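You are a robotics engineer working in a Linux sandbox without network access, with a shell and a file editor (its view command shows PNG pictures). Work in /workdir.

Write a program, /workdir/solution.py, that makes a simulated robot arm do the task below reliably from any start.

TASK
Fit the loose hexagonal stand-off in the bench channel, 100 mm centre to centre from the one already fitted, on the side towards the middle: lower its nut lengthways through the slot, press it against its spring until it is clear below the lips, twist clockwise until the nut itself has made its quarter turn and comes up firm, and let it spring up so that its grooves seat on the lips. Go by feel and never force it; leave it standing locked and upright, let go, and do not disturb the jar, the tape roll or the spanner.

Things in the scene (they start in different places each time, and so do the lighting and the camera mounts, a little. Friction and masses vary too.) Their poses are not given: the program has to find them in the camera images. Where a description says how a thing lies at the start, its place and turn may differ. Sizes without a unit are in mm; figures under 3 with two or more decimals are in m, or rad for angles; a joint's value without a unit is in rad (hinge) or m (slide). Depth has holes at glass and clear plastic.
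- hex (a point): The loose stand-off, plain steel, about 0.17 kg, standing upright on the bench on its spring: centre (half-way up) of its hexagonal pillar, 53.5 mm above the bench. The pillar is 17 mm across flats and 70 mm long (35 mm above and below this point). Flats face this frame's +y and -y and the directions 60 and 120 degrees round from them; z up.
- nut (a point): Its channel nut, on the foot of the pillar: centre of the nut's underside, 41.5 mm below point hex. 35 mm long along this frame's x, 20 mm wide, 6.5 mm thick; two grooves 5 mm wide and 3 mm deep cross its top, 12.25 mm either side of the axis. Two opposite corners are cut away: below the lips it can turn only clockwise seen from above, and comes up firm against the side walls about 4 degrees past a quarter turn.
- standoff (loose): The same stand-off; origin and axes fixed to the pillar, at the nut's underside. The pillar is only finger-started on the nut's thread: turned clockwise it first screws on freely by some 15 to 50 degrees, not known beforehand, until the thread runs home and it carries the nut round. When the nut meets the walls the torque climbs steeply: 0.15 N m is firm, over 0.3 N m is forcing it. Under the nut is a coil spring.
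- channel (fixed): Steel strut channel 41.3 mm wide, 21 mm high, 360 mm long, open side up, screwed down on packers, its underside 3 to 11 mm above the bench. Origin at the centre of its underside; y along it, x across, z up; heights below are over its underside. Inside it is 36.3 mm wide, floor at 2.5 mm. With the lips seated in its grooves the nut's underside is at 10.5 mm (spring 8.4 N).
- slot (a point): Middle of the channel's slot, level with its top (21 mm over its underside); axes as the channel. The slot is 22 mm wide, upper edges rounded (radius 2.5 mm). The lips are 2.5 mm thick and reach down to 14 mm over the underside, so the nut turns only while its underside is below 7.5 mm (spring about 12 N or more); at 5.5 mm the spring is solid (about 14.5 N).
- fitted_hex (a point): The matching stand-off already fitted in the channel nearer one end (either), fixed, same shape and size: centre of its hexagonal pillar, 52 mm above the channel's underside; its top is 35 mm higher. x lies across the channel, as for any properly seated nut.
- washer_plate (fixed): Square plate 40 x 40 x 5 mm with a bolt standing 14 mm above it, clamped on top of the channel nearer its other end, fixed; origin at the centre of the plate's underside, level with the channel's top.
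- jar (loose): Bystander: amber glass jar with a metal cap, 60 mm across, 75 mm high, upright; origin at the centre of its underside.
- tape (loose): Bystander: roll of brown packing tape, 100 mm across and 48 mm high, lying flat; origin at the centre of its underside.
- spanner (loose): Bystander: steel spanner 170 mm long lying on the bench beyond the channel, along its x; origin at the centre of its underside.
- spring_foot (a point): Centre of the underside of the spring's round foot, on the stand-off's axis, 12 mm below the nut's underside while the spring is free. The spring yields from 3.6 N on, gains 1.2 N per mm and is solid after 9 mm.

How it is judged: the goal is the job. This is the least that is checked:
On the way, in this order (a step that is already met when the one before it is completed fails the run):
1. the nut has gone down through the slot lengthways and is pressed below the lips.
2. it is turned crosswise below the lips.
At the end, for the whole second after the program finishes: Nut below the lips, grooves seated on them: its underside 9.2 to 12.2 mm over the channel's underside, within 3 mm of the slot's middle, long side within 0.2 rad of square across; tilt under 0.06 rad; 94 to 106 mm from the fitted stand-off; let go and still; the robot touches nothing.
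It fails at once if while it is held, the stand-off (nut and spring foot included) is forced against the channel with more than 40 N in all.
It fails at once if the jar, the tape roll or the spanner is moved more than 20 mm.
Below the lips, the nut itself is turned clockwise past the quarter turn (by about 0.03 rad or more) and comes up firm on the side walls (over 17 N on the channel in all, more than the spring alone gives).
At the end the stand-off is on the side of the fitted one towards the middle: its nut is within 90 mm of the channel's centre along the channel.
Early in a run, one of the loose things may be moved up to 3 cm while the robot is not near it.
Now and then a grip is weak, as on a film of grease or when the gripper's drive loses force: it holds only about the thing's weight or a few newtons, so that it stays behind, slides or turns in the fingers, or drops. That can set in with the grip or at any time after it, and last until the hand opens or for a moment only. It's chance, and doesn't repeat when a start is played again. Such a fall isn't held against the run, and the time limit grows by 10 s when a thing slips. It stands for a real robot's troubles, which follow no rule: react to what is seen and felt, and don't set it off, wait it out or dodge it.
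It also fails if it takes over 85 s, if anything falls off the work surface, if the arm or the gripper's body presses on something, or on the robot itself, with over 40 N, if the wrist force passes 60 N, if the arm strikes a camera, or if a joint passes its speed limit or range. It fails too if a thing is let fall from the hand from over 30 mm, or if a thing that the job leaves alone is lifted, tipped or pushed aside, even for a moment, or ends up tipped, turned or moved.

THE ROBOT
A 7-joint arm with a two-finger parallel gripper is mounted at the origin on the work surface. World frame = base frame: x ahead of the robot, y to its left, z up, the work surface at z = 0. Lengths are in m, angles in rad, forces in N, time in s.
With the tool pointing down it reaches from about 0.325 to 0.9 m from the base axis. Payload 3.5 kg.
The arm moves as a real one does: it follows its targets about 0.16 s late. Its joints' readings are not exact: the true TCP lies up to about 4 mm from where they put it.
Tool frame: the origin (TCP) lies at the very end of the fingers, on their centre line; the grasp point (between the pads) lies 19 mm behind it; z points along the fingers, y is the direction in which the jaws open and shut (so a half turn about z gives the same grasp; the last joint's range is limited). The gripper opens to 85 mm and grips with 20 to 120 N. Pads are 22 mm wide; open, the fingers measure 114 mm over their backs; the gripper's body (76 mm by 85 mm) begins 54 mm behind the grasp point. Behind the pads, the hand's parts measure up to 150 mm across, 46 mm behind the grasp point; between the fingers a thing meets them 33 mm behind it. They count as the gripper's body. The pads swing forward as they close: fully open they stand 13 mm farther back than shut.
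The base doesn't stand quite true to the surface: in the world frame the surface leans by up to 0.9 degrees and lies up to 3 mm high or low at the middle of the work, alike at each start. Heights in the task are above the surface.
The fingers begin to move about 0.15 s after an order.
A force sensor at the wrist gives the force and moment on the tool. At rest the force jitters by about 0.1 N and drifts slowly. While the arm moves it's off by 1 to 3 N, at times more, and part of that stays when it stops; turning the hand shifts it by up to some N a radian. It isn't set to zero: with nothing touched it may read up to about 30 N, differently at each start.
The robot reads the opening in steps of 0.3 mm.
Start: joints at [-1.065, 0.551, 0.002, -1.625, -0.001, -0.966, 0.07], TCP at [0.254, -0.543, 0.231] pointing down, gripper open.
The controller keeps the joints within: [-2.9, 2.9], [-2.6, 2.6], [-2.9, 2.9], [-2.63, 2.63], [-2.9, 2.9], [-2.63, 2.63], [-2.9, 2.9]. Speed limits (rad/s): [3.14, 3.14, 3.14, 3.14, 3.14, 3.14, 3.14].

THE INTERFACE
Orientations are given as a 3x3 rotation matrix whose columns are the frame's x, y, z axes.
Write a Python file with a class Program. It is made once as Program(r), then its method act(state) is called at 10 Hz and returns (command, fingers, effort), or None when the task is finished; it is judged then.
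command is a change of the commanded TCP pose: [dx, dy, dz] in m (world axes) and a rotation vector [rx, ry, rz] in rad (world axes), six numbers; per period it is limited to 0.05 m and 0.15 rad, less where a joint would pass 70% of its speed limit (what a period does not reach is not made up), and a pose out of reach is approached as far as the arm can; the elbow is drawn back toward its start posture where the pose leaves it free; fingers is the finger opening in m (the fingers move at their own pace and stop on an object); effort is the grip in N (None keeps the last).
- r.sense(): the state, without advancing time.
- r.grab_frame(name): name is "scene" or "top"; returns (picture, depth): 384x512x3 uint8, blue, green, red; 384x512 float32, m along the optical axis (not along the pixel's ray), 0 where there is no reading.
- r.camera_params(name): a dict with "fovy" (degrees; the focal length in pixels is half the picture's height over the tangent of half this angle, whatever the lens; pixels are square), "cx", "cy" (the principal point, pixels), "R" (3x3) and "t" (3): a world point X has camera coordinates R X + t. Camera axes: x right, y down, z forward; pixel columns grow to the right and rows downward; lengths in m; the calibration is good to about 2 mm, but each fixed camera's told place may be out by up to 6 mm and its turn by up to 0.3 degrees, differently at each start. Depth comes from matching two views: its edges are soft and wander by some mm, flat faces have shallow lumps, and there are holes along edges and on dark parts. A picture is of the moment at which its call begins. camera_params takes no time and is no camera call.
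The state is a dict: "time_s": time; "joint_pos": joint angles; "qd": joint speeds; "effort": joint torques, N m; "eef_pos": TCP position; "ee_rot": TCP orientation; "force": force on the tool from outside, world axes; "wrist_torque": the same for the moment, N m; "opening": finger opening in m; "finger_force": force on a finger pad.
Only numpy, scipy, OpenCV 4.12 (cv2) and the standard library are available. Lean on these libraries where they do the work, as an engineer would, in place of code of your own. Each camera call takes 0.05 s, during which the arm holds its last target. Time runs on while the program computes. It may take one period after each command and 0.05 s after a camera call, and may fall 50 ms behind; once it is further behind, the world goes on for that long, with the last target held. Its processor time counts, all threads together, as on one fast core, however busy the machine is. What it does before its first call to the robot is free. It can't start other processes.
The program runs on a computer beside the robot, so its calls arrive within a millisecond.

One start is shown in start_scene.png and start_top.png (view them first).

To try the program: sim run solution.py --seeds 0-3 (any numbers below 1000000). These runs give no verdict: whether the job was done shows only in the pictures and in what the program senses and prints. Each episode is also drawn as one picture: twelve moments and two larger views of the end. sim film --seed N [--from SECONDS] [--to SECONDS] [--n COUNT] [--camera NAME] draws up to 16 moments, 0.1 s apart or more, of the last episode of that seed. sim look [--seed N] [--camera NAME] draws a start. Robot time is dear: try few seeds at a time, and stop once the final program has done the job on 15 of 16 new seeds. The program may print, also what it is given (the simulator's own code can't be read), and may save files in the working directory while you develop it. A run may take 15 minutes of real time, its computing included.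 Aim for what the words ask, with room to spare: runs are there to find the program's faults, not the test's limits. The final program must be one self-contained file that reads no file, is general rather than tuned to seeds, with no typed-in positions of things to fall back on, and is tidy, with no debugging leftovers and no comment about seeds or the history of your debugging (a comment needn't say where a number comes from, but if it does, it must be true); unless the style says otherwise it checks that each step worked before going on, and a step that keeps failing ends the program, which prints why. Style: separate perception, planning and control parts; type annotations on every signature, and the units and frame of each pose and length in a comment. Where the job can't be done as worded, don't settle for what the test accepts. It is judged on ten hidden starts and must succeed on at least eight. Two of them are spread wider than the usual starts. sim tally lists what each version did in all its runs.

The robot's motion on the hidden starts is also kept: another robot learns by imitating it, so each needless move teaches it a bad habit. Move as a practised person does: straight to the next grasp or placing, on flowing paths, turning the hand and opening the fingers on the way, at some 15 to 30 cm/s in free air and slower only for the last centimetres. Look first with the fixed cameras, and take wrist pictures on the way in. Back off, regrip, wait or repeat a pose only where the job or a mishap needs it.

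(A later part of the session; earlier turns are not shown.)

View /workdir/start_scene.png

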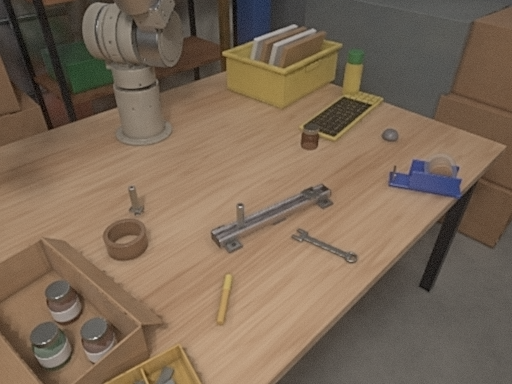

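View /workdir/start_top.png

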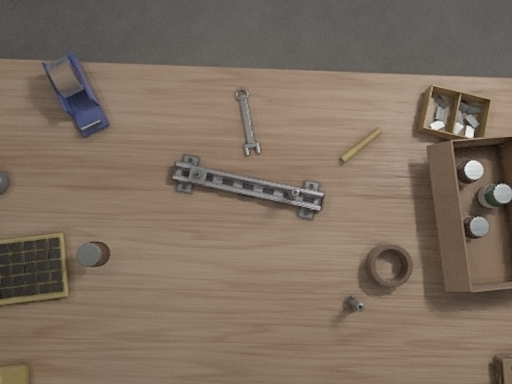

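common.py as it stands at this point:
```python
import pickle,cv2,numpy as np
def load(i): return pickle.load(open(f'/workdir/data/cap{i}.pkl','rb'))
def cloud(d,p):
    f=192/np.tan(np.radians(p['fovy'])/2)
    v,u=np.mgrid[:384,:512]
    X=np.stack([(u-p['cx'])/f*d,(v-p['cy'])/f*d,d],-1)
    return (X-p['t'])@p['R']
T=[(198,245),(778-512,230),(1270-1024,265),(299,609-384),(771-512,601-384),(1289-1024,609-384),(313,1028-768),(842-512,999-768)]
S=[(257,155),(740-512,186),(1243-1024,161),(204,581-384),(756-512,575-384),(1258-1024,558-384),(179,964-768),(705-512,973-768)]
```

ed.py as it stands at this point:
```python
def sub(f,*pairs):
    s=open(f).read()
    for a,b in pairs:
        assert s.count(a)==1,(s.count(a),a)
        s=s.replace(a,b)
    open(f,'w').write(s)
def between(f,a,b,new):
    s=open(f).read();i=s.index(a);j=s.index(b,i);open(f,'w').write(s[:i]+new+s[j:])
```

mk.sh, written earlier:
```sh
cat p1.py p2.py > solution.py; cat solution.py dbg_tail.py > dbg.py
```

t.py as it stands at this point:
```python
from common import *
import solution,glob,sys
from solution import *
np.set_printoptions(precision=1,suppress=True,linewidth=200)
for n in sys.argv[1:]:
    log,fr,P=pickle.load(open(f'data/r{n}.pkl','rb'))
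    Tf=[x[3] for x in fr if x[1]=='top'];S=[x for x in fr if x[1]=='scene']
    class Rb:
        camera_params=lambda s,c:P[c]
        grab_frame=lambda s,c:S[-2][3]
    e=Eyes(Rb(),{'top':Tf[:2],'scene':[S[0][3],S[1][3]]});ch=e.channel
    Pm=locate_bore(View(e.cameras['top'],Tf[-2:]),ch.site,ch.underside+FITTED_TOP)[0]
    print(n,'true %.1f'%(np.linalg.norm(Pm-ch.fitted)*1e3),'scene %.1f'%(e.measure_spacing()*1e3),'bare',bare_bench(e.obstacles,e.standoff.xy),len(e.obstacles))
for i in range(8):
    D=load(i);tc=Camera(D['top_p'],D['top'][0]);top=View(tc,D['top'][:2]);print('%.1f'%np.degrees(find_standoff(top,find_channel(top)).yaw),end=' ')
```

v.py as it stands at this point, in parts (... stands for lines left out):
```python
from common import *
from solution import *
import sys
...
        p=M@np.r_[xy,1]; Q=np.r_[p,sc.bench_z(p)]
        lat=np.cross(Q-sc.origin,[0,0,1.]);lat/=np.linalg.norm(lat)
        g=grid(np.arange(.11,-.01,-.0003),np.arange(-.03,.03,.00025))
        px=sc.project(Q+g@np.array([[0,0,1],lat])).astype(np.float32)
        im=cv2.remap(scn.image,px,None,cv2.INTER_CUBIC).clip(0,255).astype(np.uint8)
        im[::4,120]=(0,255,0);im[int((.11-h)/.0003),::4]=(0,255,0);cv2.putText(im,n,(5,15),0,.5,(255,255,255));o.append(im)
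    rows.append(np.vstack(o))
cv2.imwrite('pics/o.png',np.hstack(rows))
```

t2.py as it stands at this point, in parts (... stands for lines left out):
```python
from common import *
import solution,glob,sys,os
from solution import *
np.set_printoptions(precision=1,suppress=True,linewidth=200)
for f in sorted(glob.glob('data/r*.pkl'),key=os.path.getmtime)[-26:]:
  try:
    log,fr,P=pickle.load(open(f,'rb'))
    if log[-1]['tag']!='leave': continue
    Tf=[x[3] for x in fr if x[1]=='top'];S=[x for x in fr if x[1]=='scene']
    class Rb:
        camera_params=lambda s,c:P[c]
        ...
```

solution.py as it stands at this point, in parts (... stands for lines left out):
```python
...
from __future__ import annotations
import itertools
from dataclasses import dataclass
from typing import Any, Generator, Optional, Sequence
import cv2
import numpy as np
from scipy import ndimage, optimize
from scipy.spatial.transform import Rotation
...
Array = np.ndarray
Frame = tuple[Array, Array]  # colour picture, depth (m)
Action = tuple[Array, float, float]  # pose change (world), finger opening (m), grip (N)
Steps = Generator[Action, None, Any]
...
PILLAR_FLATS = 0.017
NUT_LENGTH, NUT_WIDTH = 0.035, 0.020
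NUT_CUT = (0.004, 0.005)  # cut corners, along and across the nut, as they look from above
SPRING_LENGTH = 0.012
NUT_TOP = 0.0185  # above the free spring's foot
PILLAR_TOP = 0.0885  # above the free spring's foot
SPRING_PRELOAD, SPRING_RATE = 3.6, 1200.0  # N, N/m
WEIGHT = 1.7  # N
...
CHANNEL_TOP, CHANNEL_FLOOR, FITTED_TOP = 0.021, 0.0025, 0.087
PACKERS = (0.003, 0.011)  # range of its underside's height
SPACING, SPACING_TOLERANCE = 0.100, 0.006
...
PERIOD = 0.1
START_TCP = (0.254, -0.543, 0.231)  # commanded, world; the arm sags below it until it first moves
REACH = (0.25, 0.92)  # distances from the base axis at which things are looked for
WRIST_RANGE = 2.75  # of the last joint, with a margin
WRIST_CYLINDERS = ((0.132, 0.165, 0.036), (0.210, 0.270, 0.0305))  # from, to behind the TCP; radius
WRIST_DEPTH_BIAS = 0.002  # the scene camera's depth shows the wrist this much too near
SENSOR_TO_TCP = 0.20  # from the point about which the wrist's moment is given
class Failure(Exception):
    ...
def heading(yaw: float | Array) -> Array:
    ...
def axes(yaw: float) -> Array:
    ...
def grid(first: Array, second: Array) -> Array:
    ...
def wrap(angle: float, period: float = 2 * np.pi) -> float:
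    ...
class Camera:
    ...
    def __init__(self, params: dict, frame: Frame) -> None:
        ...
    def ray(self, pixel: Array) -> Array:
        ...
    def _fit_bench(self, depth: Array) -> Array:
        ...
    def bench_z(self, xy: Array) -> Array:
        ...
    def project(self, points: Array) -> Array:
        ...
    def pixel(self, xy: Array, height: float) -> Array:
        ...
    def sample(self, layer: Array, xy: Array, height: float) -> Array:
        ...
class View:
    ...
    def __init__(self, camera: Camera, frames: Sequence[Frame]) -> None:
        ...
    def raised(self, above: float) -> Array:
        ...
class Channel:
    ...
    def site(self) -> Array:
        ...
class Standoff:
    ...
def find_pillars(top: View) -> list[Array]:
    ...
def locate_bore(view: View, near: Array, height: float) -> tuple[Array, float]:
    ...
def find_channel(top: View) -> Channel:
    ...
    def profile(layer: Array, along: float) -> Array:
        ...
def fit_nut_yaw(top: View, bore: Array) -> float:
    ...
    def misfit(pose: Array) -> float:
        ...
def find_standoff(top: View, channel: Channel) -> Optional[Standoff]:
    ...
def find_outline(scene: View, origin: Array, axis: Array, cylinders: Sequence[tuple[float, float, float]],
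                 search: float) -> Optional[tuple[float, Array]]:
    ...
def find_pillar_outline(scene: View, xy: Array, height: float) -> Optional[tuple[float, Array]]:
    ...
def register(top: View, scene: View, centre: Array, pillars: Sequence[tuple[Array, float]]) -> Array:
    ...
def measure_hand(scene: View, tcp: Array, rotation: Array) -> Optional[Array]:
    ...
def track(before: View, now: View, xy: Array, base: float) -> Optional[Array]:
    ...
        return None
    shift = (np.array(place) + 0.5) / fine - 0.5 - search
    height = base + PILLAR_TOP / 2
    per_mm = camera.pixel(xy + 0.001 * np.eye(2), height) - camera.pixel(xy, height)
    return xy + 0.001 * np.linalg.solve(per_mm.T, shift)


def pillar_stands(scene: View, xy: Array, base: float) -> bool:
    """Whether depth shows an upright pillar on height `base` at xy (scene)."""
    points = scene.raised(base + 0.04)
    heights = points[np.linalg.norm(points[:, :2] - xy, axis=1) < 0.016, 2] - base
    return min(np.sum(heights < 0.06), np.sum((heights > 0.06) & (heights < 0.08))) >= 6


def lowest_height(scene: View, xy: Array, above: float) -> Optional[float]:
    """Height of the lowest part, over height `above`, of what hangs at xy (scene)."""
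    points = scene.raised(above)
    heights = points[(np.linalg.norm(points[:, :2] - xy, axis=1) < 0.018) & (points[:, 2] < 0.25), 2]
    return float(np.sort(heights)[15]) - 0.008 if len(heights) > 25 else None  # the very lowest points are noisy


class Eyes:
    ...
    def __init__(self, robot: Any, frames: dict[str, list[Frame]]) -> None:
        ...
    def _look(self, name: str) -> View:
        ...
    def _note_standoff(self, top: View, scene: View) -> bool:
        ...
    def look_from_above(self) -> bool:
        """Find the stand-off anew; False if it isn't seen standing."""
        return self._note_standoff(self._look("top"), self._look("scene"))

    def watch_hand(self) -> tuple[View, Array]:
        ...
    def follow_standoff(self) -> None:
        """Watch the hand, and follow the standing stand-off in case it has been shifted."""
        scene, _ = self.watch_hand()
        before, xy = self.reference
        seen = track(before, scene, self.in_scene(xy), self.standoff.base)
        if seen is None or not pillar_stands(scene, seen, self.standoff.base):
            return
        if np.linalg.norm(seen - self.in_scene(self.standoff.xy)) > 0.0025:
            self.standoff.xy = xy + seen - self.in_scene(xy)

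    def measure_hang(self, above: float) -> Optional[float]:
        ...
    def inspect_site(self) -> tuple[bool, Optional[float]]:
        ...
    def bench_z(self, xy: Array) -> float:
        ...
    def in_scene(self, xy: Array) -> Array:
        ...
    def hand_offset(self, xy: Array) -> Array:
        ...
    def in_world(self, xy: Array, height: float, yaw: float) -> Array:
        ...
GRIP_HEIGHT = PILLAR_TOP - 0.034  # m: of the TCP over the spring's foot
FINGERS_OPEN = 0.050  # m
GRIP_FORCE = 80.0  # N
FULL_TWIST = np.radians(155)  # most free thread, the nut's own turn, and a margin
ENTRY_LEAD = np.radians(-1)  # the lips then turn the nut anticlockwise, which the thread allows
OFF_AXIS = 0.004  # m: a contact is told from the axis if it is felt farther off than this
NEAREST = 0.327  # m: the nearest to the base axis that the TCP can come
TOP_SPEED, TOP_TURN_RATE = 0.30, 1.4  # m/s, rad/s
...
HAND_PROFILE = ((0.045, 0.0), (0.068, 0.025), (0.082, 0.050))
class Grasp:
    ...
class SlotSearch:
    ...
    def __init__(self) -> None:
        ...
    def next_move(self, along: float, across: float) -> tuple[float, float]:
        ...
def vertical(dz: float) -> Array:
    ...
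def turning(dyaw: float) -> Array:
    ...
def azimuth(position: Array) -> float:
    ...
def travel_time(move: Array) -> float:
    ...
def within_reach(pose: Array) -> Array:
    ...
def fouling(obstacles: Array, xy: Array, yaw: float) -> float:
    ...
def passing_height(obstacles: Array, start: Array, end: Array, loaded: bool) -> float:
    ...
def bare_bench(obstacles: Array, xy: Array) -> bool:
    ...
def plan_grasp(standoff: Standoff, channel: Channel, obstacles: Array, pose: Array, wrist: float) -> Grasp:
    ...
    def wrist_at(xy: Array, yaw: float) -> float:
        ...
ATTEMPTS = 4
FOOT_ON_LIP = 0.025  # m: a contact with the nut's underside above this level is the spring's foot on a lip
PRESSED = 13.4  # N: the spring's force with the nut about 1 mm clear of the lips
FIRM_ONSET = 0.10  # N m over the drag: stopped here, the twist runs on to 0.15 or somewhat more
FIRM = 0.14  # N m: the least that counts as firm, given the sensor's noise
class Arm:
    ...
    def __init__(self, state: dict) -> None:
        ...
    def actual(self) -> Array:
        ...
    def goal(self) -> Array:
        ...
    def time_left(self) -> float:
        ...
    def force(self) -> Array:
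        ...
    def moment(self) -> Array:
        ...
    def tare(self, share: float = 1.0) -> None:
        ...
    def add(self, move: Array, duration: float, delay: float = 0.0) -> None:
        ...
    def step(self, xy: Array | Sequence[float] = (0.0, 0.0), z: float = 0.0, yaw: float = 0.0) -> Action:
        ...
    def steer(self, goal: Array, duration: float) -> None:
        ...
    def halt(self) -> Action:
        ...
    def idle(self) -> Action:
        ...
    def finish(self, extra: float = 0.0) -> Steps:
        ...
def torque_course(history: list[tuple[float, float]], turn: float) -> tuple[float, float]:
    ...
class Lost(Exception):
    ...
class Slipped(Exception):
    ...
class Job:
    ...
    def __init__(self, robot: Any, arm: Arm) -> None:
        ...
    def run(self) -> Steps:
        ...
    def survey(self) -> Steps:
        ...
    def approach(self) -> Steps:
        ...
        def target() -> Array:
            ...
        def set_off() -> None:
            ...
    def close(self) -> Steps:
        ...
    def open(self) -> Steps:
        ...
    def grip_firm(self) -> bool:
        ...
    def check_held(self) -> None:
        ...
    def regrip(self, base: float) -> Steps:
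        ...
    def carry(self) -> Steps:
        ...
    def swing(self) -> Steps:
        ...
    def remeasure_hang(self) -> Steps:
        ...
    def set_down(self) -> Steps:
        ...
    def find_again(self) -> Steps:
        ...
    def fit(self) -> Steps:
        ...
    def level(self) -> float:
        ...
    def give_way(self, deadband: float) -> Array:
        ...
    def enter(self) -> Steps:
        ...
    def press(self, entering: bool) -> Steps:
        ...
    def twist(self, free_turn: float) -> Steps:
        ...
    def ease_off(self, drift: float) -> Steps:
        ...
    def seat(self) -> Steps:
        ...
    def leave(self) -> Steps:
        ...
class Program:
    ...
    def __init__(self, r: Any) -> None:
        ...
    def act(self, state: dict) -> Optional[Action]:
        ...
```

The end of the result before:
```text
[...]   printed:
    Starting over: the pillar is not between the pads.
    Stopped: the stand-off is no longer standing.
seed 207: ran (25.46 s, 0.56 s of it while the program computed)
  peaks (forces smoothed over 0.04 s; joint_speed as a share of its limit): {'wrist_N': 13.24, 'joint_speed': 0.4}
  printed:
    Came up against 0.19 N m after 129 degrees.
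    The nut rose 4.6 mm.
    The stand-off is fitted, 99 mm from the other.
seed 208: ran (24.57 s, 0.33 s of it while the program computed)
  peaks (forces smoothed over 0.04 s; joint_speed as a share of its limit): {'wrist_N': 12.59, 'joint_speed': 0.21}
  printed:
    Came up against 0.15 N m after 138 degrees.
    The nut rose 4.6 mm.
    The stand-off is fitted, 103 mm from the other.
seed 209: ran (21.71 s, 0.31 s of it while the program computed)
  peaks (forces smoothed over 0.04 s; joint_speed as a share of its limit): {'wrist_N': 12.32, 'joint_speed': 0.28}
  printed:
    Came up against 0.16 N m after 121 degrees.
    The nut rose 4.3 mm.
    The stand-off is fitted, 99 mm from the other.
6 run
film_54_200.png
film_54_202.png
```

```bash
cd /workdir && sim film --seed 206 --from 2.5 --to 7 --n 16 --camera scene; ls -t pics | head -3; ls pics | grep _206
```

View /workdir/pics/film_58_206.png

```text
picture: /workdir/pics/part_2_206.png
part_2_206.png
film_60_209.png
film_60_208.png
film_60_206.png
part_2_206.png
```

```text
The path /workdir/pics/film_58_206.png does not exist. Please provide a valid path.
```

View /workdir/pics/film_60_206.png

View /workdir/pics/part_2_206.png

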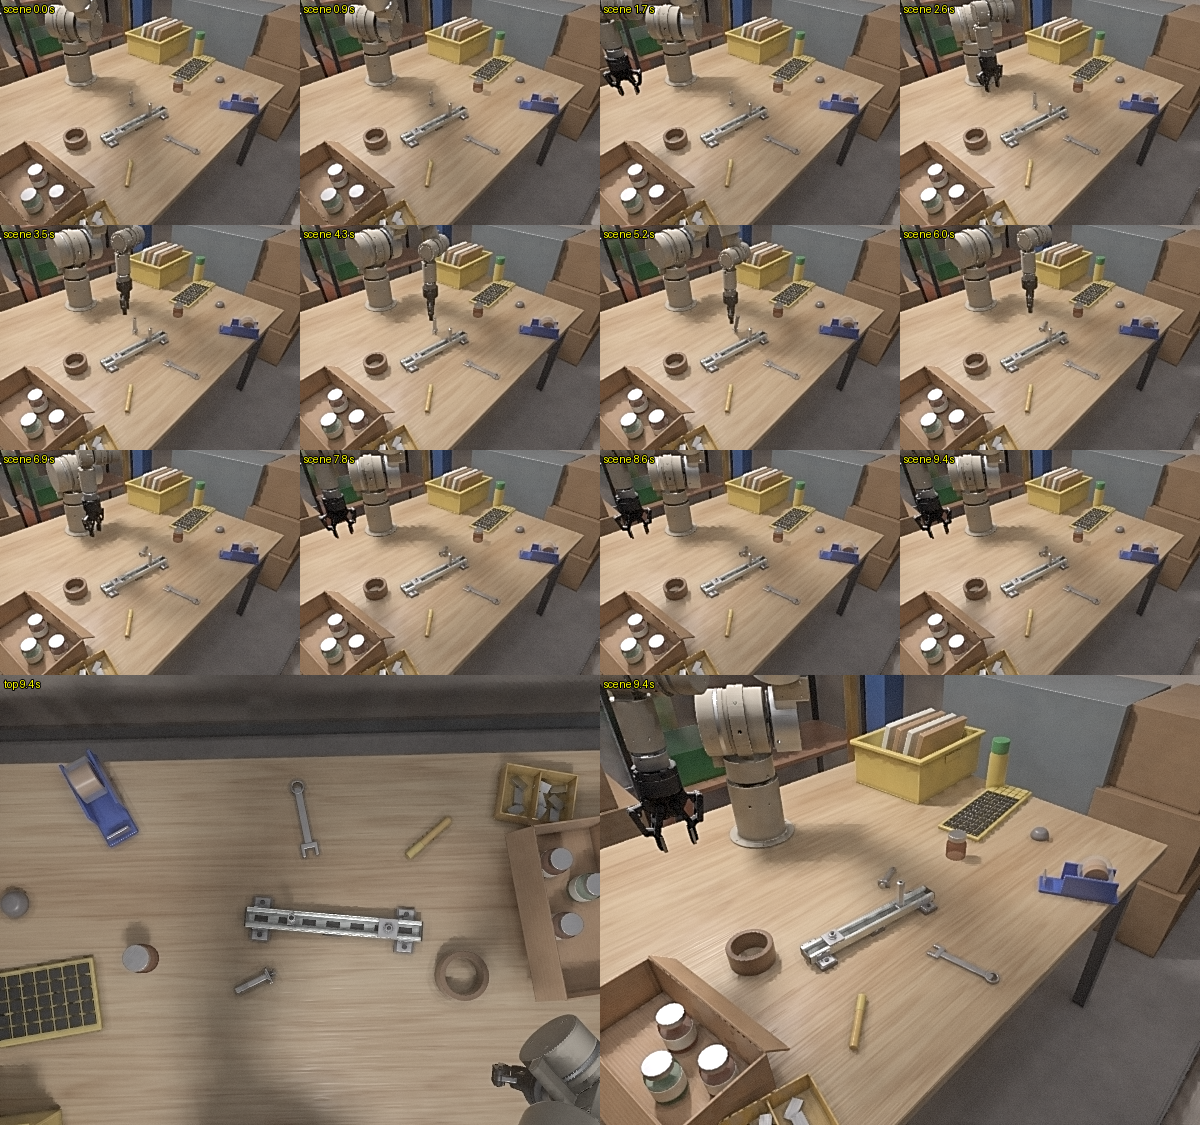

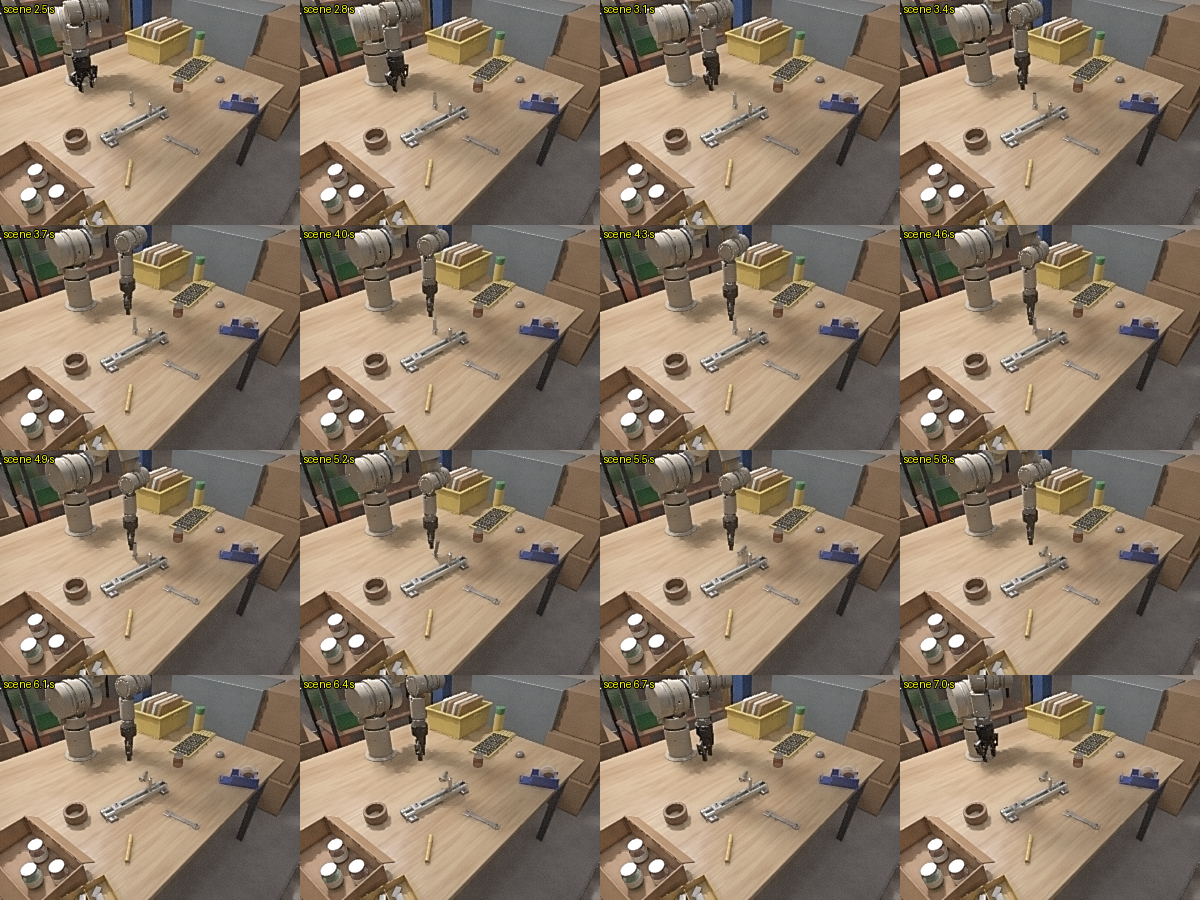

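```bash
cd /workdir && sim run dbg.py --seeds 206 | grep -v drawn; n=$(ls -t data | head -1 | cut -c2-5); cat > w2.py <<'E'
from common import *
import solution,sys
from solution import *
np.set_printoptions(precision=1,suppress=True,linewidth=200)
n=sys.argv[1]
log,fr,P=pickle.load(open(f'data/r{n}.pkl','rb'))
class Rb:
    camera_params=lambda s,c:P[c]
e=Eyes(Rb(),{'top':[f[3] for f in fr[:2]],'scene':[f[3] for f in fr[2:4]]})
print(e.standoff.xy*1e3)
ims=[];c0=e.cameras['scene'].pixel(e.in_scene(e.standoff.xy),.045).astype(int);c1=e.cameras['top'].pixel(e.standoff.xy,.045).astype(int)
for i,(tag,nm,st,f) in enumerate(fr):
    if i<3 or tag not in('approach','survey',''): continue
    c=c0 if nm=='scene' else c1
    im=cv2.resize(f[0][c[1]-35:c[1]+35,c[0]-30:c[0]+30],None,fx=5,fy=5,interpolation=cv2.INTER_CUBIC);cv2.putText(im,'%.2f'%st['time_s'],(5,15),0,.5,(0,0,255));ims.append(im)
    v=View(e.cameras[nm],[f]);print(tag,nm,'%.2f'%st['time_s'],st['eef_pos']*1e3,end=' ')
    if nm=='top': print(e._note_standoff(v,View(e.cameras['scene'],[fr[i+1][3]])),e.standoff.xy*1e3)
    else:
        b,xy=e.reference;s=track(b,v,e.in_scene(xy),0)
        print(None if s is None else ((s-e.in_scene(xy))*1e3,pillar_stands(v,s,0)))
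while len(ims)%5: ims.append(ims[0]*0)
cv2.imwrite('pics/o.png',np.vstack([np.hstack(ims[i:i+5]) for i in range(0,len(ims),5)]))
E
echo $n; python3 w2.py $n
```

View /workdir/pics/o.png

```text
seed 206: ran (9.37 s, 0.12 s of it while the program computed)
  peaks (forces smoothed over 0.04 s; joint_speed as a share of its limit): {'wrist_N': 2.04, 'joint_speed': 0.19}
  printed:
    Starting over: the pillar is not between the pads.
    Stopped: the stand-off is no longer standing.
    t end 7.9
    log 3663 q7 -0.74..0.07 ff 99 hangs [] pressed 
1 run
3663
[443.7  30.7]
survey scene 0.25 [ 253.6 -539.3  224.1] (array([0., 0.]), np.True_)
approach top 2.42 [ 376.5 -175.4  162.6] True [443.2  30.5]
approach scene 2.47 [ 381.  -162.2  160.2] (array([0., 0.]), np.True_)
approach scene 3.22 [426.3 -18.3 132.2] (array([0., 0.]), np.False_)
approach scene 3.37 [432.3   0.9 128.3] (array([0., 0.]), np.False_)
approach scene 3.52 [436.5  13.8 125.1] (array([0., 0.]), np.False_)
approach scene 3.67 [439.5  22.5 120.8] (array([0., 0.]), np.False_)
approach scene 3.82 [441.3  28.4 113.7] (array([ 2.7, -1.7]), np.False_)
approach scene 3.97 [441.9  31.2 104.5] None
```

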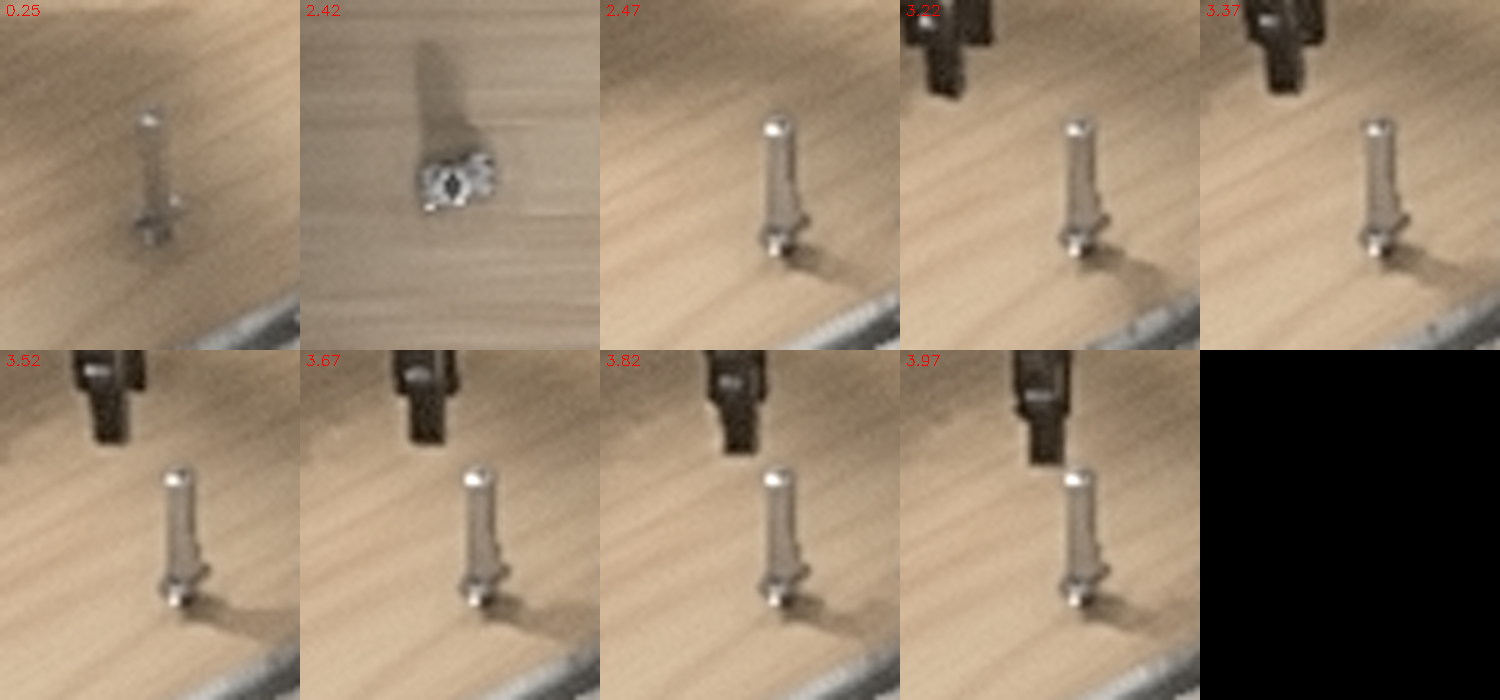

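```bash
cd /workdir && cat > w3.py <<'E'
from common import *
import solution,sys,glob,os
from solution import *
np.set_printoptions(precision=0,suppress=True,linewidth=250)
for f in sorted(glob.glob('data/r*.pkl'),key=os.path.getmtime)[-36:]:
  try:
    log,fr,P=pickle.load(open(f,'rb'))
    class Rb:
        camera_params=lambda s,c:P[c]
    e=Eyes(Rb(),{'top':[x[3] for x in fr if x[1]=='top'][:2],'scene':[x[3] for x in fr if x[1]=='scene'][:2]})
    x0=e.standoff.xy.copy();out=''
    for i,(tag,nm,st,fm) in enumerate(fr):
        if i<3: continue
        if tag not in('approach','survey',''): break
        v=View(e.cameras[nm],[fm])
        if nm=='top':
            e._note_standoff(v,View(e.cameras['scene'],[fr[i+1][3]]));out+=' TOP%s'%((e.standoff.xy-x0)*1e3);continue
        b,xy=e.reference;s=track(b,v,e.in_scene(xy),0);c=e.in_scene(xy)
        r=c-v.camera.origin[:2];r/=np.linalg.norm(r);A=np.array([r,[-r[1],r[0]]])
        p=v.raised(.035);p=p[(p[:,2]<.08)&(np.linalg.norm(p[:,:2]-c,axis=1)<.045)]
        d=(np.median(p[:,:2],axis=0)-c)@A.T*1e3 if len(p) else None
        out+=' |%.1f t%s d%s n%d'%(st['time_s'],'--' if s is None else (s-c)@A.T*1e3,d,len(p))
    print(f[6:10],out.replace('.]',']').replace('. ',' '))
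  except Exception as x: print(f,repr(x))
E
python3 w3.py
```

```text
1041  |0.6 t[0 0] d[-4  4] n84 TOP[ 0 -0] TOP[-0  0] |3.2 t[0 0] d[-5  3] n72 |3.4 t[0 0] d[-5  3] n93 |3.5 t[0 0] d[-5  3] n78 |3.6 t[0 0] d[-7  3] n85 |3.8 t[0 0] d[-6  4] n74
4266  |0.6 t[0 0] d[-4  0] n84 TOP[-0  0] TOP[-0 -0] |4.0 t[0 0] d[-6  1] n71 |4.1 t[0 0] d[-7  0] n81 |4.3 t[0 0] d[-6  0] n70 |4.4 t[0 0] d[-6  2] n82 |4.6 t[0 0] d[-7  0] n67
5508  |0.6 t[0 0] d[-5  0] n92 TOP[0 0] TOP[0 0] |3.7 t[0 0] d[-5  1] n85 |3.8 t[0 0] d[-3  2] n93 |4.0 t[0 0] d[-7  0] n93 |4.1 t[0 0] d[-4  2] n90 |4.3 t[0 0] d[-4  0] n92
4095  |0.2 t[0 0] d[-4 -1] n81 TOP[22 -5] |3.0 t[0 0] d[-4  2] n89 |3.8 t[0 0] d[-6  1] n77 |3.9 t[0 0] d[-6  2] n79 |4.1 t[0 0] d[-7  1] n70 |4.2 t[0 0] d[-5  1] n81 |4.4 t[0 0] d[-6  2] n78 |4.5 t[-1  1] d[-5  0] n87
8541  |0.2 t[0 0] d[-4  0] n94 TOP[ -7 -27] |2.1 t[0 0] d[-5  0] n95 |2.7 t[0 0] d[-7  1] n84 |2.9 t[0 0] d[-5 -1] n94 |3.0 t[0 0] d[-7 -1] n83 |3.2 t[0 0] d[-8 -1] n74 |3.3 t[0 0] d[-6 -1] n76 |3.5 t[0 0] d[-7  0] n96
2189  |0.2 t[0 0] d[-6 -0] n70 TOP[-0  0] |3.0 t[0 0] d[-8  3] n75 |3.8 t[0 0] d[-7  2] n76 |3.9 t[0 0] d[-6  2] n76 |4.1 t[0 0] d[-6  3] n79 |4.2 t[0 0] d[-5  0] n71 |4.4 t[0 0] d[-6  2] n60 |4.5 t[0 0] d[-7  1] n63
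8602  |0.2 t[0 0] d[-6  0] n86 TOP[0 0] |2.0 t[0 0] d[-6 -1] n89 |2.7 t[16 -0] d[ 8 -0] n87 |2.9 t[16 -0] d[9 1] n86 |3.0 t[16  0] d[9 2] n75 |3.2 t[15  0] d[8 1] n74 |3.3 t[15  0] d[ 9 -1] n87 |3.5 t[15  0] d[10  1] n83
0443  |0.2 t[0 0] d[-6  0] n87 TOP[ -7 -17] |2.1 t[0 0] d[-6  1] n84 |2.8 t[-0 -1] d[-6 -1] n81 |2.9 t[-0 -1] d[-5  2] n85 |3.1 t[-0 -1] d[-7 -0] n79 |3.2 t[-1 -0] d[-5  1] n80 |3.4 t[-1 -0] d[-6  0] n82 |3.5 t[-1 -0] d[-5  0] n85
8970  |0.2 t[0 0] d[-6 -1] n74 TOP[-0  0] |2.6 t[0 0] d[-6  1] n73 |3.4 t[0 0] d[-4  1] n79 |3.5 t[0 0] d[-6  2] n76 |3.7 t[0 0] d[-6  2] n71 |3.8 t[0 0] d[-5 -2] n71 |4.0 t[0 0] d[-7  1] n74 |4.1 t[-1 -1] d[-5  2] n62
3411  |0.2 t[0 0] d[-1  3] n79 TOP[-0 -0] |2.1 t[0 0] d[-2  0] n66 |2.8 t[-14  19] d[-17  22] n80 |2.9 t[-14  20] d[-19  22] n66 |3.1 t[-14  20] d[-17  21] n86 |3.2 t[-14  20] d[-19  24] n63 |3.4 t[-14  20] d[-17  20] n80 |3.5 t[-14  20] d[-17  23] n73
0505  |0.2 t[0 0] d[-6  2] n56 TOP[ 16 -25] |3.2 t[0 0] d[-3  1] n66 |3.9 t[0 0] d[-6 -0] n57 |4.1 t[0 0] d[-3  0] n75 |4.2 t[0 0] d[-4  1] n70 |4.4 t[0 0] d[-7  0] n52 |4.5 t[0 0] d[-5  0] n60 |4.7 t[0 0] d[-5  1] n64
1905  |0.2 t[0 0] d[-7 -0] n81 TOP[ 0 -0] |2.4 t[0 0] d[-6  1] n82 |3.1 t[0 0] d[-5  0] n80 |3.2 t[0 0] d[-7  3] n70 |3.4 t[0 0] d[-5  3] n75 |3.5 t[0 0] d[-6  3] n78 |3.7 t[-1 -1] d[-5  2] n81 |3.8 t-- d[-6 -0] n91
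6340  |0.2 t[0 0] d[-8  3] n77 TOP[ 11 -22] |2.2 t[0 0] d[-6  2] n86 |3.0 t[0 0] d[-8  2] n85 |3.1 t[0 0] d[-4  4] n98 |3.3 t[0 0] d[-7  4] n79 |3.4 t[0 0] d[-7  2] n93 |3.6 t[-1  0] d[-5  3] n82 |3.7 t-- d[-6  3] n88
1178  |0.2 t[0 0] d[-4  0] n62 TOP[-10 -29] |3.3 t[0 0] d[-5 -2] n79 |4.1 t[0 0] d[-3 -0] n76 |4.3 t[0 0] d[-6 -1] n68 |4.4 t[0 0] d[-5  1] n76 |4.6 t[0 0] d[-5  0] n72 |4.7 t[0 0] d[-5 -0] n78 |4.9 t[0 0] d[-5 -0] n66
9697  |0.2 t[0 0] d[-7  4] n60 TOP[0 0] |2.5 t[0 0] d[-7  4] n63 |3.4 t[0 0] d[-5  3] n76 |3.5 t[0 0] d[-6  4] n70 |3.6 t[0 0] d[-6  4] n64 |3.8 t[0 0] d[-3  2] n80 |4.0 t[0 0] d[-6  4] n71 |4.1 t[0 0] d[-6  4] n57
3141  |0.2 t[0 0] d[-6  3] n65 TOP[-0 -0] |3.3 t[0 0] d[-6  1] n70 |4.1 t[0 0] d[-6  1] n67 |4.3 t[0 0] d[-6  2] n71 |4.4 t[0 0] d[-6  2] n63 |4.6 t[ 0 -1] d[-6  1] n67 |4.7 t[0 0] d[-7  3] n61 |4.9 t[0 0] d[-6  3] n68
2412  |0.2 t[0 0] d[-4  2] n58 TOP[ 12 -25] |3.2 t[0 0] d[-4  1] n73 |4.0 t[0 0] d[-6  2] n67 |4.2 t[0 0] d[-4  3] n75 |4.3 t[0 0] d[-5  1] n73 |4.5 t[0 0] d[-6  3] n73 |4.6 t[0 0] d[-5  2] n77 |4.8 t[0 0] d[-5  3] n68
6706  |0.2 t[0 0] d[-7  2] n83 TOP[ 0 -0] |3.0 t[0 0] d[-4  3] n87 |3.8 t[0 0] d[-7  0] n80 |4.0 t[0 0] d[-8  2] n75 |4.1 t[0 0] d[-6  3] n81 |4.2 t[0 0] d[-6  2] n80 |4.4 t[0 0] d[-8  2] n72 |4.5 t[0 0] d[-8  5] n60
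7172  |0.2 t[0 0] d[-3  1] n84 TOP[-0 -0] |2.6 t[0 0] d[-4  2] n67 |3.5 t[ 26 -14] d[ 22 -13] n73 |3.6 t[ 26 -14] d[ 21 -14] n87 |3.8 t[ 26 -14] d[ 20 -15] n77 |3.9 t[ 26 -14] d[ 21 -14] n80 |4.0 t[ 26 -14] d[ 20 -13] n79 |4.2 t[ 26 -15] d[ 21 -13] n77
0413  |0.2 t[0 0] d[-9  3] n70 TOP[25 -8] |3.5 t[0 0] d[-5  1] n72 |4.4 t[0 0] d[-5  2] n77 |4.6 t[0 0] d[-5  3] n72 |4.7 t[0 0] d[-8  2] n61 |4.9 t[0 0] d[-6  1] n61 |5.0 t[0 0] d[-7  2] n68 |5.2 t[0 0] d[-9 -0] n69
0802  |0.2 t[0 0] d[-6 -1] n99 TOP[0 0] |1.6 t[0 0] d[-6  0] n98 |2.3 t[0 0] d[-4 -0] n110 |2.4 t[0 0] d[-6  0] n104 |2.6 t[0 0] d[-5 -0] n107 |2.7 t[0 0] d[-6 -1] n102 |2.9 t[0 0] d[-5 -1] n97 |3.0 t[0 0] d[-5  0] n107
3663  |0.2 t[0 0] d[-6 -1] n84 TOP[-0 -0] |2.5 t[0 0] d[-18 -17] n71 |3.2 t[0 0] d[-17 -17] n67 |3.4 t[0 0] d[-16 -16] n74 |3.5 t[0 0] d[-17 -17] n70 |3.7 t[0 0] d[-19 -16] n75 |3.8 t[-3 -1] d[-14 -17] n75 |4.0 t-- d[-17 -17] n67
```

```bash
cd /workdir && cat > e11.py <<'E'
from ed import *
between('p1.py','def pillar_stands(','def lowest_height(','''def locate_pillar(scene: View, near: Array, base: float, reach: float) -> Optional[Array]:
    """Axis (xy, scene; good to some 3 mm) of the pillar that depth shows on height `base` within `reach` of `near`."""
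    points = scene.raised(base + 0.035)
    xy = points[points[:, 2] < base + 0.08, :2]
    for radius in (reach, 0.016, 0.016):
        close = xy[np.linalg.norm(xy - near, axis=1) < radius]
        if len(close) < 20:
            return None
        near = np.median(close, axis=0)
    if np.sum(np.linalg.norm(xy - near, axis=1) < 0.028) > 1.4 * len(close):  # too wide for a pillar
        return None
    away = near - scene.camera.origin[:2]
    return near + 0.006 * away / np.linalg.norm(away)  # only its near side is seen


def pillar_stands(scene: View, xy: Array, base: float) -> bool:
    """Whether depth shows an upright pillar on height `base` at xy (scene)."""
    axis = locate_pillar(scene, xy, base, 0.02)
    return axis is not None and np.linalg.norm(axis - xy) < 0.009


''')
sub('p1.py',('''        return self._note_standoff(self._look("top"), self._look("scene"))
''','''        top, scene = self._look("top"), self._look("scene")
        found = self._note_standoff(top, scene)
        if found and not pillar_stands(scene, self.in_scene(self.standoff.xy), self.standoff.base):
            return self._note_standoff(self._look("top"), scene)  # it may have been shifted between the pictures
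        return found
'''),('''        seen = track(before, scene, self.in_scene(xy), self.standoff.base)
        if seen is None or not pillar_stands(scene, seen, self.standoff.base):
            return
        if np.linalg.norm(seen - self.in_scene(self.standoff.xy)) > 0.0025:
''','''        believed, base = self.in_scene(self.standoff.xy), self.standoff.base
        seen = track(before, scene, self.in_scene(xy), base)
        if seen is None or not pillar_stands(scene, seen, base):  # a shadow may have changed its looks
            seen = None if pillar_stands(scene, believed, base) else locate_pillar(scene, believed, base, 0.045)
        if seen is not None and np.linalg.norm(seen - believed) > 0.0025:
'''))
E
python3 e11.py && sh mk.sh && awk 'length>120' solution.py; cat > w4.py <<'E'
from common import *
import solution,sys,glob,os
from solution import *
np.set_printoptions(precision=0,suppress=True,linewidth=250)
real=solution.track
for f in sorted(glob.glob('data/r*.pkl'),key=os.path.getmtime)[-20:]:
  log,fr,P=pickle.load(open(f,'rb'));res=[]
  for tr in (real,lambda *a:None):
    solution.track=tr
    class Rb:
        camera_params=lambda s,c:P[c]
        sense=lambda s:cur[2]
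        grab_frame=lambda s,c:cur[3]
    e=Eyes(Rb(),{'top':[x[3] for x in fr if x[1]=='top'][:2],'scene':[x[3] for x in fr if x[1]=='scene'][:2]})
    x0=e.standoff.xy.copy();st=''
    for i,cur in enumerate(fr):
        if i<4: continue
        if cur[0] not in('approach','survey',''): break
        if cur[1]=='top':
            s=View(e.cameras['scene'],[fr[i+1][3]]);e._note_standoff(View(e.cameras['top'],[cur[3]]),s);st+='T%d '%pillar_stands(s,e.in_scene(e.standoff.xy),0);continue
        e.follow_standoff();st+=str(int(pillar_stands(View(e.cameras['scene'],[cur[3]]),e.in_scene(e.standoff.xy),0)))
    res.append('%s %s'%(st,(e.standoff.xy-x0)*1e3))
  cur=[x for x in fr if x[1]=='scene'][-1]
  print(f[6:10],res,log[-1]['tag'],e.inspect_site())
E
python3 w4.py
```

```text
5508 ['T0 T1 11111 [0. 0.]', 'T0 T1 11111 [0. 0.]'] leave (np.True_, 0.10269015746747202)
4095 ['T1 1111111 [22. -5.]', 'T1 1111111 [22. -5.]'] leave (np.True_, 0.10012750845503686)
8541 ['T1 1111111 [ -7. -27.]', 'T1 1111111 [ -7. -27.]'] leave (np.True_, 0.09632074690936544)
2189 ['T1 1111111 [-0.  0.]', 'T1 1111111 [-0.  0.]'] leave (np.True_, 0.10269497914195878)
8602 ['T1 1111111 [-12.  10.]', 'T1 1111111 [-10.   7.]'] leave (np.True_, 0.1003918166829013)
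0443 ['T1 1111111 [ -7. -17.]', 'T1 1111111 [ -7. -17.]'] leave (np.True_, 0.10206705741257621)
8970 ['T1 1111111 [-0.  0.]', 'T1 1111111 [-0.  0.]'] leave (np.True_, None)
3411 ['T1 1111111 [ -1. -24.]', 'T1 1111111 [ -3. -25.]'] leave (np.True_, 0.10160465986943193)
0505 ['T1 1111111 [ 16. -25.]', 'T1 1111111 [ 16. -25.]'] leave (np.True_, None)
1905 ['T1 1111111 [ 0. -0.]', 'T1 1111111 [ 0. -0.]'] leave (np.True_, 0.10554222193288475)
6340 ['T1 1111111 [ 11. -22.]', 'T1 1111111 [ 11. -22.]'] leave (np.True_, 0.09999924898147584)
1178 ['T1 1111111 [-10. -29.]', 'T1 1111111 [-10. -29.]'] leave (np.True_, 0.10040531248527916)
9697 ['T1 1111111 [0. 0.]', 'T1 1111111 [0. 0.]'] leave (np.True_, 0.09800425650911063)
3141 ['T1 1111111 [-0. -0.]', 'T1 1111111 [-0. -0.]'] find_again (False, None)
2412 ['T1 1111111 [ 12. -25.]', 'T1 1111111 [ 12. -25.]'] leave (np.True_, 0.10075377036820067)
6706 ['T1 1111111 [ 0. -0.]', 'T1 1111111 [ 0. -0.]'] leave (np.True_, 0.0993965910012279)
7172 ['T1 1111111 [-9. 28.]', 'T1 1111111 [-10.  28.]'] leave (np.True_, 0.09626719872681591)
0413 ['T1 1111111 [25. -8.]', 'T1 1111111 [25. -8.]'] leave (np.True_, 0.1031695421113611)
0802 ['T1 1111111 [0. 0.]', 'T1 1111111 [0. 0.]'] leave (np.True_, 0.10159781847000122)
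3663 ['T0 1111111 [20.  4.]', 'T0 1111111 [20.  4.]'] find_again (False, None)
```

```bash
cd /workdir && md5sum solution.py; sim run solution.py --seeds 206 | grep -v "drawn"; sim run solution.py --seeds 300-304 | grep -v drawn
```

```text
f198675c3ca7868002ab605526608de2  solution.py
seed 206: ran (22.66 s, 0.21 s of it while the program computed)
  peaks (forces smoothed over 0.04 s; joint_speed as a share of its limit): {'wrist_N': 13.19, 'joint_speed': 0.2}
  printed:
    Came up against 0.14 N m after 126 degrees.
    The nut rose 5.0 mm.
    The stand-off is fitted, 102 mm from the other.
1 run
seed 300: ran (21.95 s, 0.25 s of it while the program computed)
  peaks (forces smoothed over 0.04 s; joint_speed as a share of its limit): {'wrist_N': 12.57, 'joint_speed': 0.35}
  printed:
    Came up against 0.18 N m after 108 degrees.
    The nut rose 4.5 mm.
    The stand-off is fitted; the picture is too unclear to confirm its spacing.
seed 301: ran (27.42 s, 0.12 s of it while the program computed)
  peaks (forces smoothed over 0.04 s; joint_speed as a share of its limit): {'wrist_N': 12.58, 'joint_speed': 0.46}
  printed:
    The grip is giving way: setting the stand-off down.
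    Met a lip +14 mm along and +12 mm across from the axis.
    Came up against 0.17 N m after 125 degrees.
    The nut rose 4.3 mm.
    The stand-off is fitted, 100 mm from the other.
seed 302: ran (25.24 s, 0.34 s of it while the program computed)
  peaks (forces smoothed over 0.04 s; joint_speed as a share of its limit): {'wrist_N': 12.95, 'joint_speed': 0.26}
  printed:
    Came up against 0.20 N m after 139 degrees.
    The nut rose 4.9 mm.
    The stand-off is fitted, 101 mm from the other.
seed 303: ran (22.84 s, 0.29 s of it while the program computed)
  peaks (forces smoothed over 0.04 s; joint_speed as a share of its limit): {'wrist_N': 12.96, 'joint_speed': 0.36}
  printed:
    Came up against 0.17 N m after 118 degrees.
    The nut rose 4.6 mm.
    The stand-off is fitted, 101 mm from the other.
seed 304: ran (24.15 s, 0.35 s of it while the program computed)
  peaks (forces smoothed over 0.04 s; joint_speed as a share of its limit): {'wrist_N': 12.94, 'joint_speed': 0.28}
  printed:
    Came up against 0.16 N m after 130 degrees.
    The nut rose 4.5 mm.
    The stand-off is fitted, 97 mm from the other.
5 run
```

```bash
cd /workdir && sim run solution.py --seeds 305-310 | grep -v drawn
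```

```text
seed 305: ran (22.44 s, 0.14 s of it while the program computed)
  peaks (forces smoothed over 0.04 s; joint_speed as a share of its limit): {'wrist_N': 12.91, 'joint_speed': 0.2}
  printed:
    Came up against 0.21 N m after 126 degrees.
    The nut rose 4.6 mm.
    The stand-off is fitted, 103 mm from the other.
seed 306: ran (25.05 s, 0.15 s of it while the program computed)
  peaks (forces smoothed over 0.04 s; joint_speed as a share of its limit): {'wrist_N': 12.78, 'joint_speed': 0.34}
  printed:
    Came up against 0.18 N m after 136 degrees.
    The nut rose 4.2 mm.
    The stand-off is fitted, 97 mm from the other.
seed 307: ran (23.02 s, 0.33 s of it while the program computed)
  peaks (forces smoothed over 0.04 s; joint_speed as a share of its limit): {'wrist_N': 12.96, 'joint_speed': 0.21}
  printed:
    Came up against 0.16 N m after 128 degrees.
    The nut rose 4.6 mm.
    The stand-off is fitted, 103 mm from the other.
seed 308: ran (24.17 s, 0.37 s of it while the program computed)
  peaks (forces smoothed over 0.04 s; joint_speed as a share of its limit): {'wrist_N': 13.24, 'joint_speed': 0.46}
  printed:
    Came up against 0.16 N m after 114 degrees.
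    The nut rose 4.7 mm.
    The stand-off is fitted, 101 mm from the other.
seed 309: ran (28.56 s, 0.16 s of it while the program computed)
  peaks (forces smoothed over 0.04 s; joint_speed as a share of its limit): {'wrist_N': 12.86, 'joint_speed': 0.25}
  printed:
    Met a lip +6 mm along and -30 mm across from the axis.
    Met a lip +10 mm along and -14 mm across from the axis.
    Met a lip -14 mm along and +15 mm across from the axis.
    Came up against 0.16 N m after 130 degrees.
    The nut rose 4.2 mm.
    The stand-off is fitted; the picture is too unclear to confirm its spacing.
seed 310: ran (23.56 s, 0.16 s of it while the program computed)
  peaks (forces smoothed over 0.04 s; joint_speed as a share of its limit): {'wrist_N': 13.18, 'joint_speed': 0.34}
  printed:
    Came up against 0.15 N m after 131 degrees.
    The nut rose 4.6 mm.
    The stand-off is fitted, 100 mm from the other.
6 run
```

```bash
cd /workdir && sim run solution.py --seeds 311-315 | grep -v drawn; cp pics/film_*_309.png pics/a.png; cp pics/film_*_300.png pics/b.png
```

View /workdir/pics/a.png

```text
seed 311: ran (20.64 s, 0.29 s of it while the program computed)
  peaks (forces smoothed over 0.04 s; joint_speed as a share of its limit): {'wrist_N': 13.34, 'joint_speed': 0.2}
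  printed:
    Came up against 0.17 N m after 115 degrees.
    The nut rose 4.6 mm.
    The stand-off is fitted, 98 mm from the other.
seed 312: ran (23.22 s, 0.23 s of it while the program computed)
  peaks (forces smoothed over 0.04 s; joint_speed as a share of its limit): {'wrist_N': 12.63, 'joint_speed': 0.21}
  printed:
    Came up against 0.16 N m after 131 degrees.
    The nut rose 4.5 mm.
    The stand-off is fitted; the picture is too unclear to confirm its spacing.
seed 313: ran (22.01 s, 0.21 s of it while the program computed)
  peaks (forces smoothed over 0.04 s; joint_speed as a share of its limit): {'wrist_N': 12.88, 'joint_speed': 0.37}
  printed:
    Came up against 0.19 N m after 112 degrees.
    The nut rose 4.4 mm.
    The stand-off is fitted, 101 mm from the other.
seed 314: ran (24.4 s, 0.3 s of it while the program computed)
  peaks (forces smoothed over 0.04 s; joint_speed as a share of its limit): {'wrist_N': 12.95, 'joint_speed': 0.22}
  printed:
    Came up against 0.17 N m after 133 degrees.
    The nut rose 5.1 mm.
    The stand-off is fitted, 97 mm from the other.
seed 315: ran (30.72 s, 0.22 s of it while the program computed)
  peaks (forces smoothed over 0.04 s; joint_speed as a share of its limit): {'wrist_N': 13.77, 'joint_speed': 0.47}
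  printed:
    The grip is giving way: setting the stand-off down.
    Met a lip -9 mm along and -6 mm across from the axis.
    Met a lip +5 mm along and +5 mm across from the axis.
    Met a lip +5 mm along and +1 mm across from the axis.
    Met a lip +6 mm along and +14 mm across from the axis.
    Came up against 0.15 N m after 120 degrees.
    The nut rose 4.2 mm.
    The stand-off is fitted, 103 mm from the other.
5 run
```

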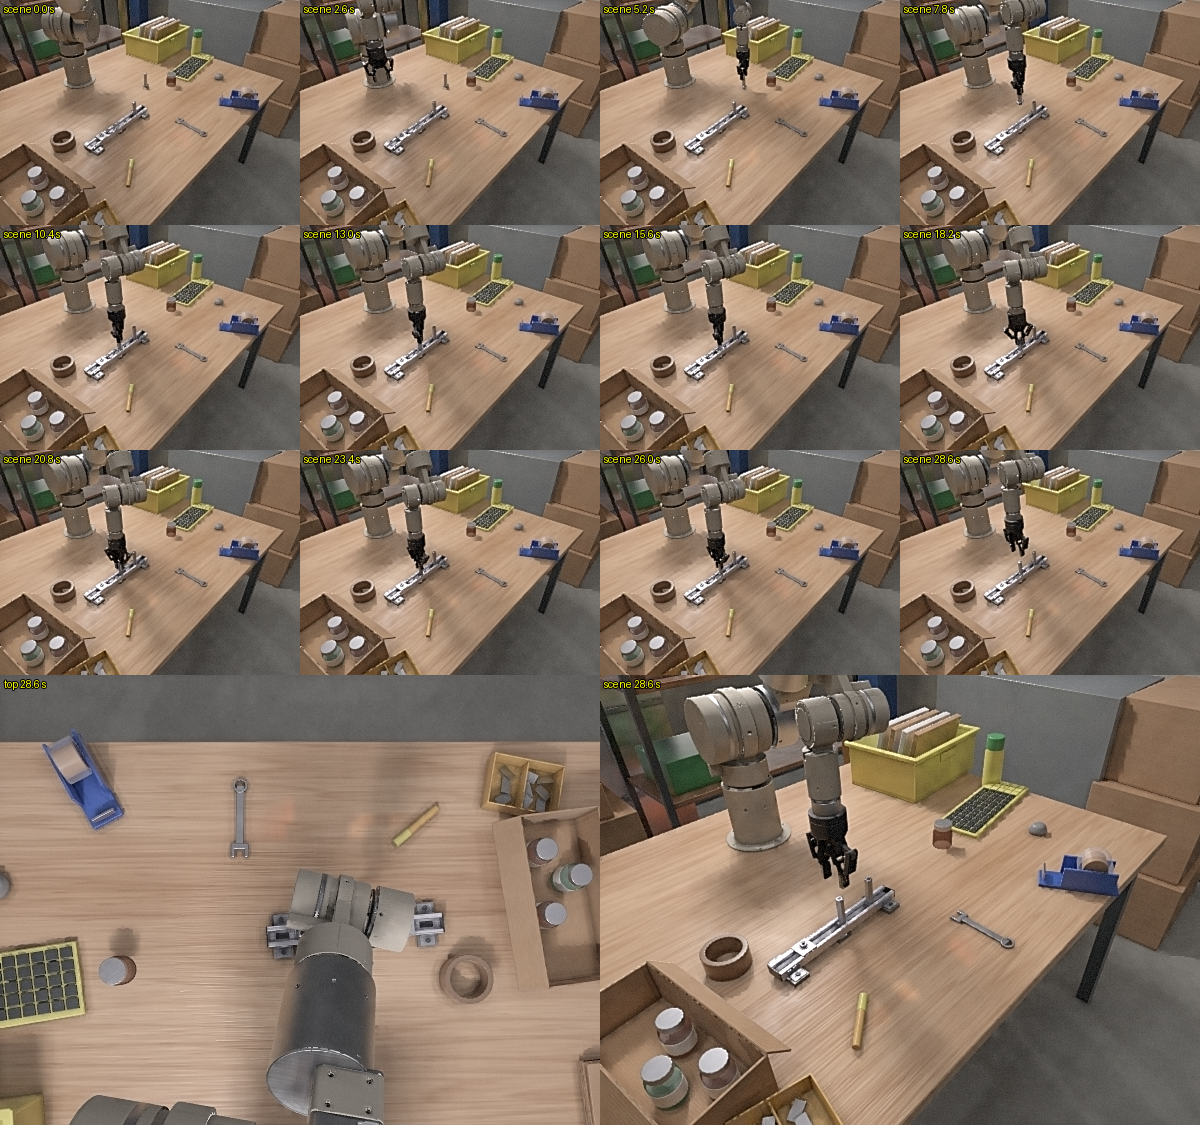

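```bash
cd /workdir && for s in 300 309 312; do sim run dbg.py --seeds $s | grep -E "^seed.*ran|RESULT|Came|Met|grip" | cut -c1-90; done; sim tally | tail -15; md5sum solution.py; python3 -m pyflakes solution.py 2>&1 | head; grep -n -i "seed\|debug\|open(\"\|pickle" solution.py
```

```text
seed 300: ran (23.67 s, 0.12 s of it while the program computed)
    Came up against 0.17 N m after 107 degrees.
    RESULT spacing/across [99.2 -0.1] q 0.84 pillar-tcp(pad,jaw),jawdir: pressed [ 1.1 -0.
seed 309: ran (30.24 s, 0.19 s of it while the program computed)
    Met a lip +6 mm along and -22 mm across from the axis.
    Met a lip +7 mm along and -13 mm across from the axis.
    Met a lip -12 mm along and +13 mm across from the axis.
    Came up against 0.18 N m after 129 degrees.
    RESULT spacing/across [97.6 -0.2] q 0.93 pillar-tcp(pad,jaw),jawdir: pressed [-1.1 -4.
seed 312: ran (25.03 s, 0.18 s of it while the program computed)
    Came up against 0.17 N m after 131 degrees.
    RESULT spacing/across [99.1  0.2] q 0.86 pillar-tcp(pad,jaw),jawdir: pressed [-0.9  0.
versions 1-13: 31 runs
version 14, i_26.py: 1 runs, on seeds 26; peak wrist force 3 N, highest fall 44 mm, largest shift of a thing to be left alone 0 mm
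version 15, i_27.py: 1 runs, on seeds 27; peak wrist force 12 N, highest fall 34 mm, largest shift of a thing to be left alone 0 mm
version 16, i_28.py: 1 runs, on seeds 28; peak wrist force 12 N, highest fall 0 mm, largest shift of a thing to be left alone 0 mm
version 17, i_29.py: 1 runs, on seeds 29; peak wrist force 15 N, highest fall 0 mm, largest shift of a thing to be left alone 0 mm
version 18, solution.py: 8 runs, on seeds 100-107; peak wrist force 13 N, highest fall 0 mm, largest shift of a thing to be left alone 0 mm
version 19, dbg.py: 1 runs, on seeds 106; peak wrist force 12 N, highest fall 0 mm, largest shift of a thing to be left alone 0 mm
version 20, solution.py: 4 runs, on seeds 108-111; peak wrist force 13 N, highest fall 0 mm, largest shift of a thing to be left alone 0 mm
version 21, dbg.py: 1 runs, on seeds 110; peak wrist force 13 N, highest fall 0 mm, largest shift of a thing to be left alone 0 mm
version 22, solution.py: 11 runs, on seeds 110,200-209; peak wrist force 14 N, highest fall 1 mm, largest shift of a thing to be left alone 0 mm
version 23, dbg.py: 1 runs, on seeds 206; peak wrist force 2 N, highest fall 1 mm, largest shift of a thing to be left alone 0 mm
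version 24, solution.py as it stands: 17 runs, on seeds 206,300-315; peak wrist force 14 N, highest fall 0 mm, largest shift of a thing to be left alone 0 mm
version 25, dbg.py: 3 runs, on seeds 300,309,312; peak wrist force 13 N, highest fall 0 mm, largest shift of a thing to be left alone 0 mm
f198675c3ca7868002ab605526608de2  solution.py
```

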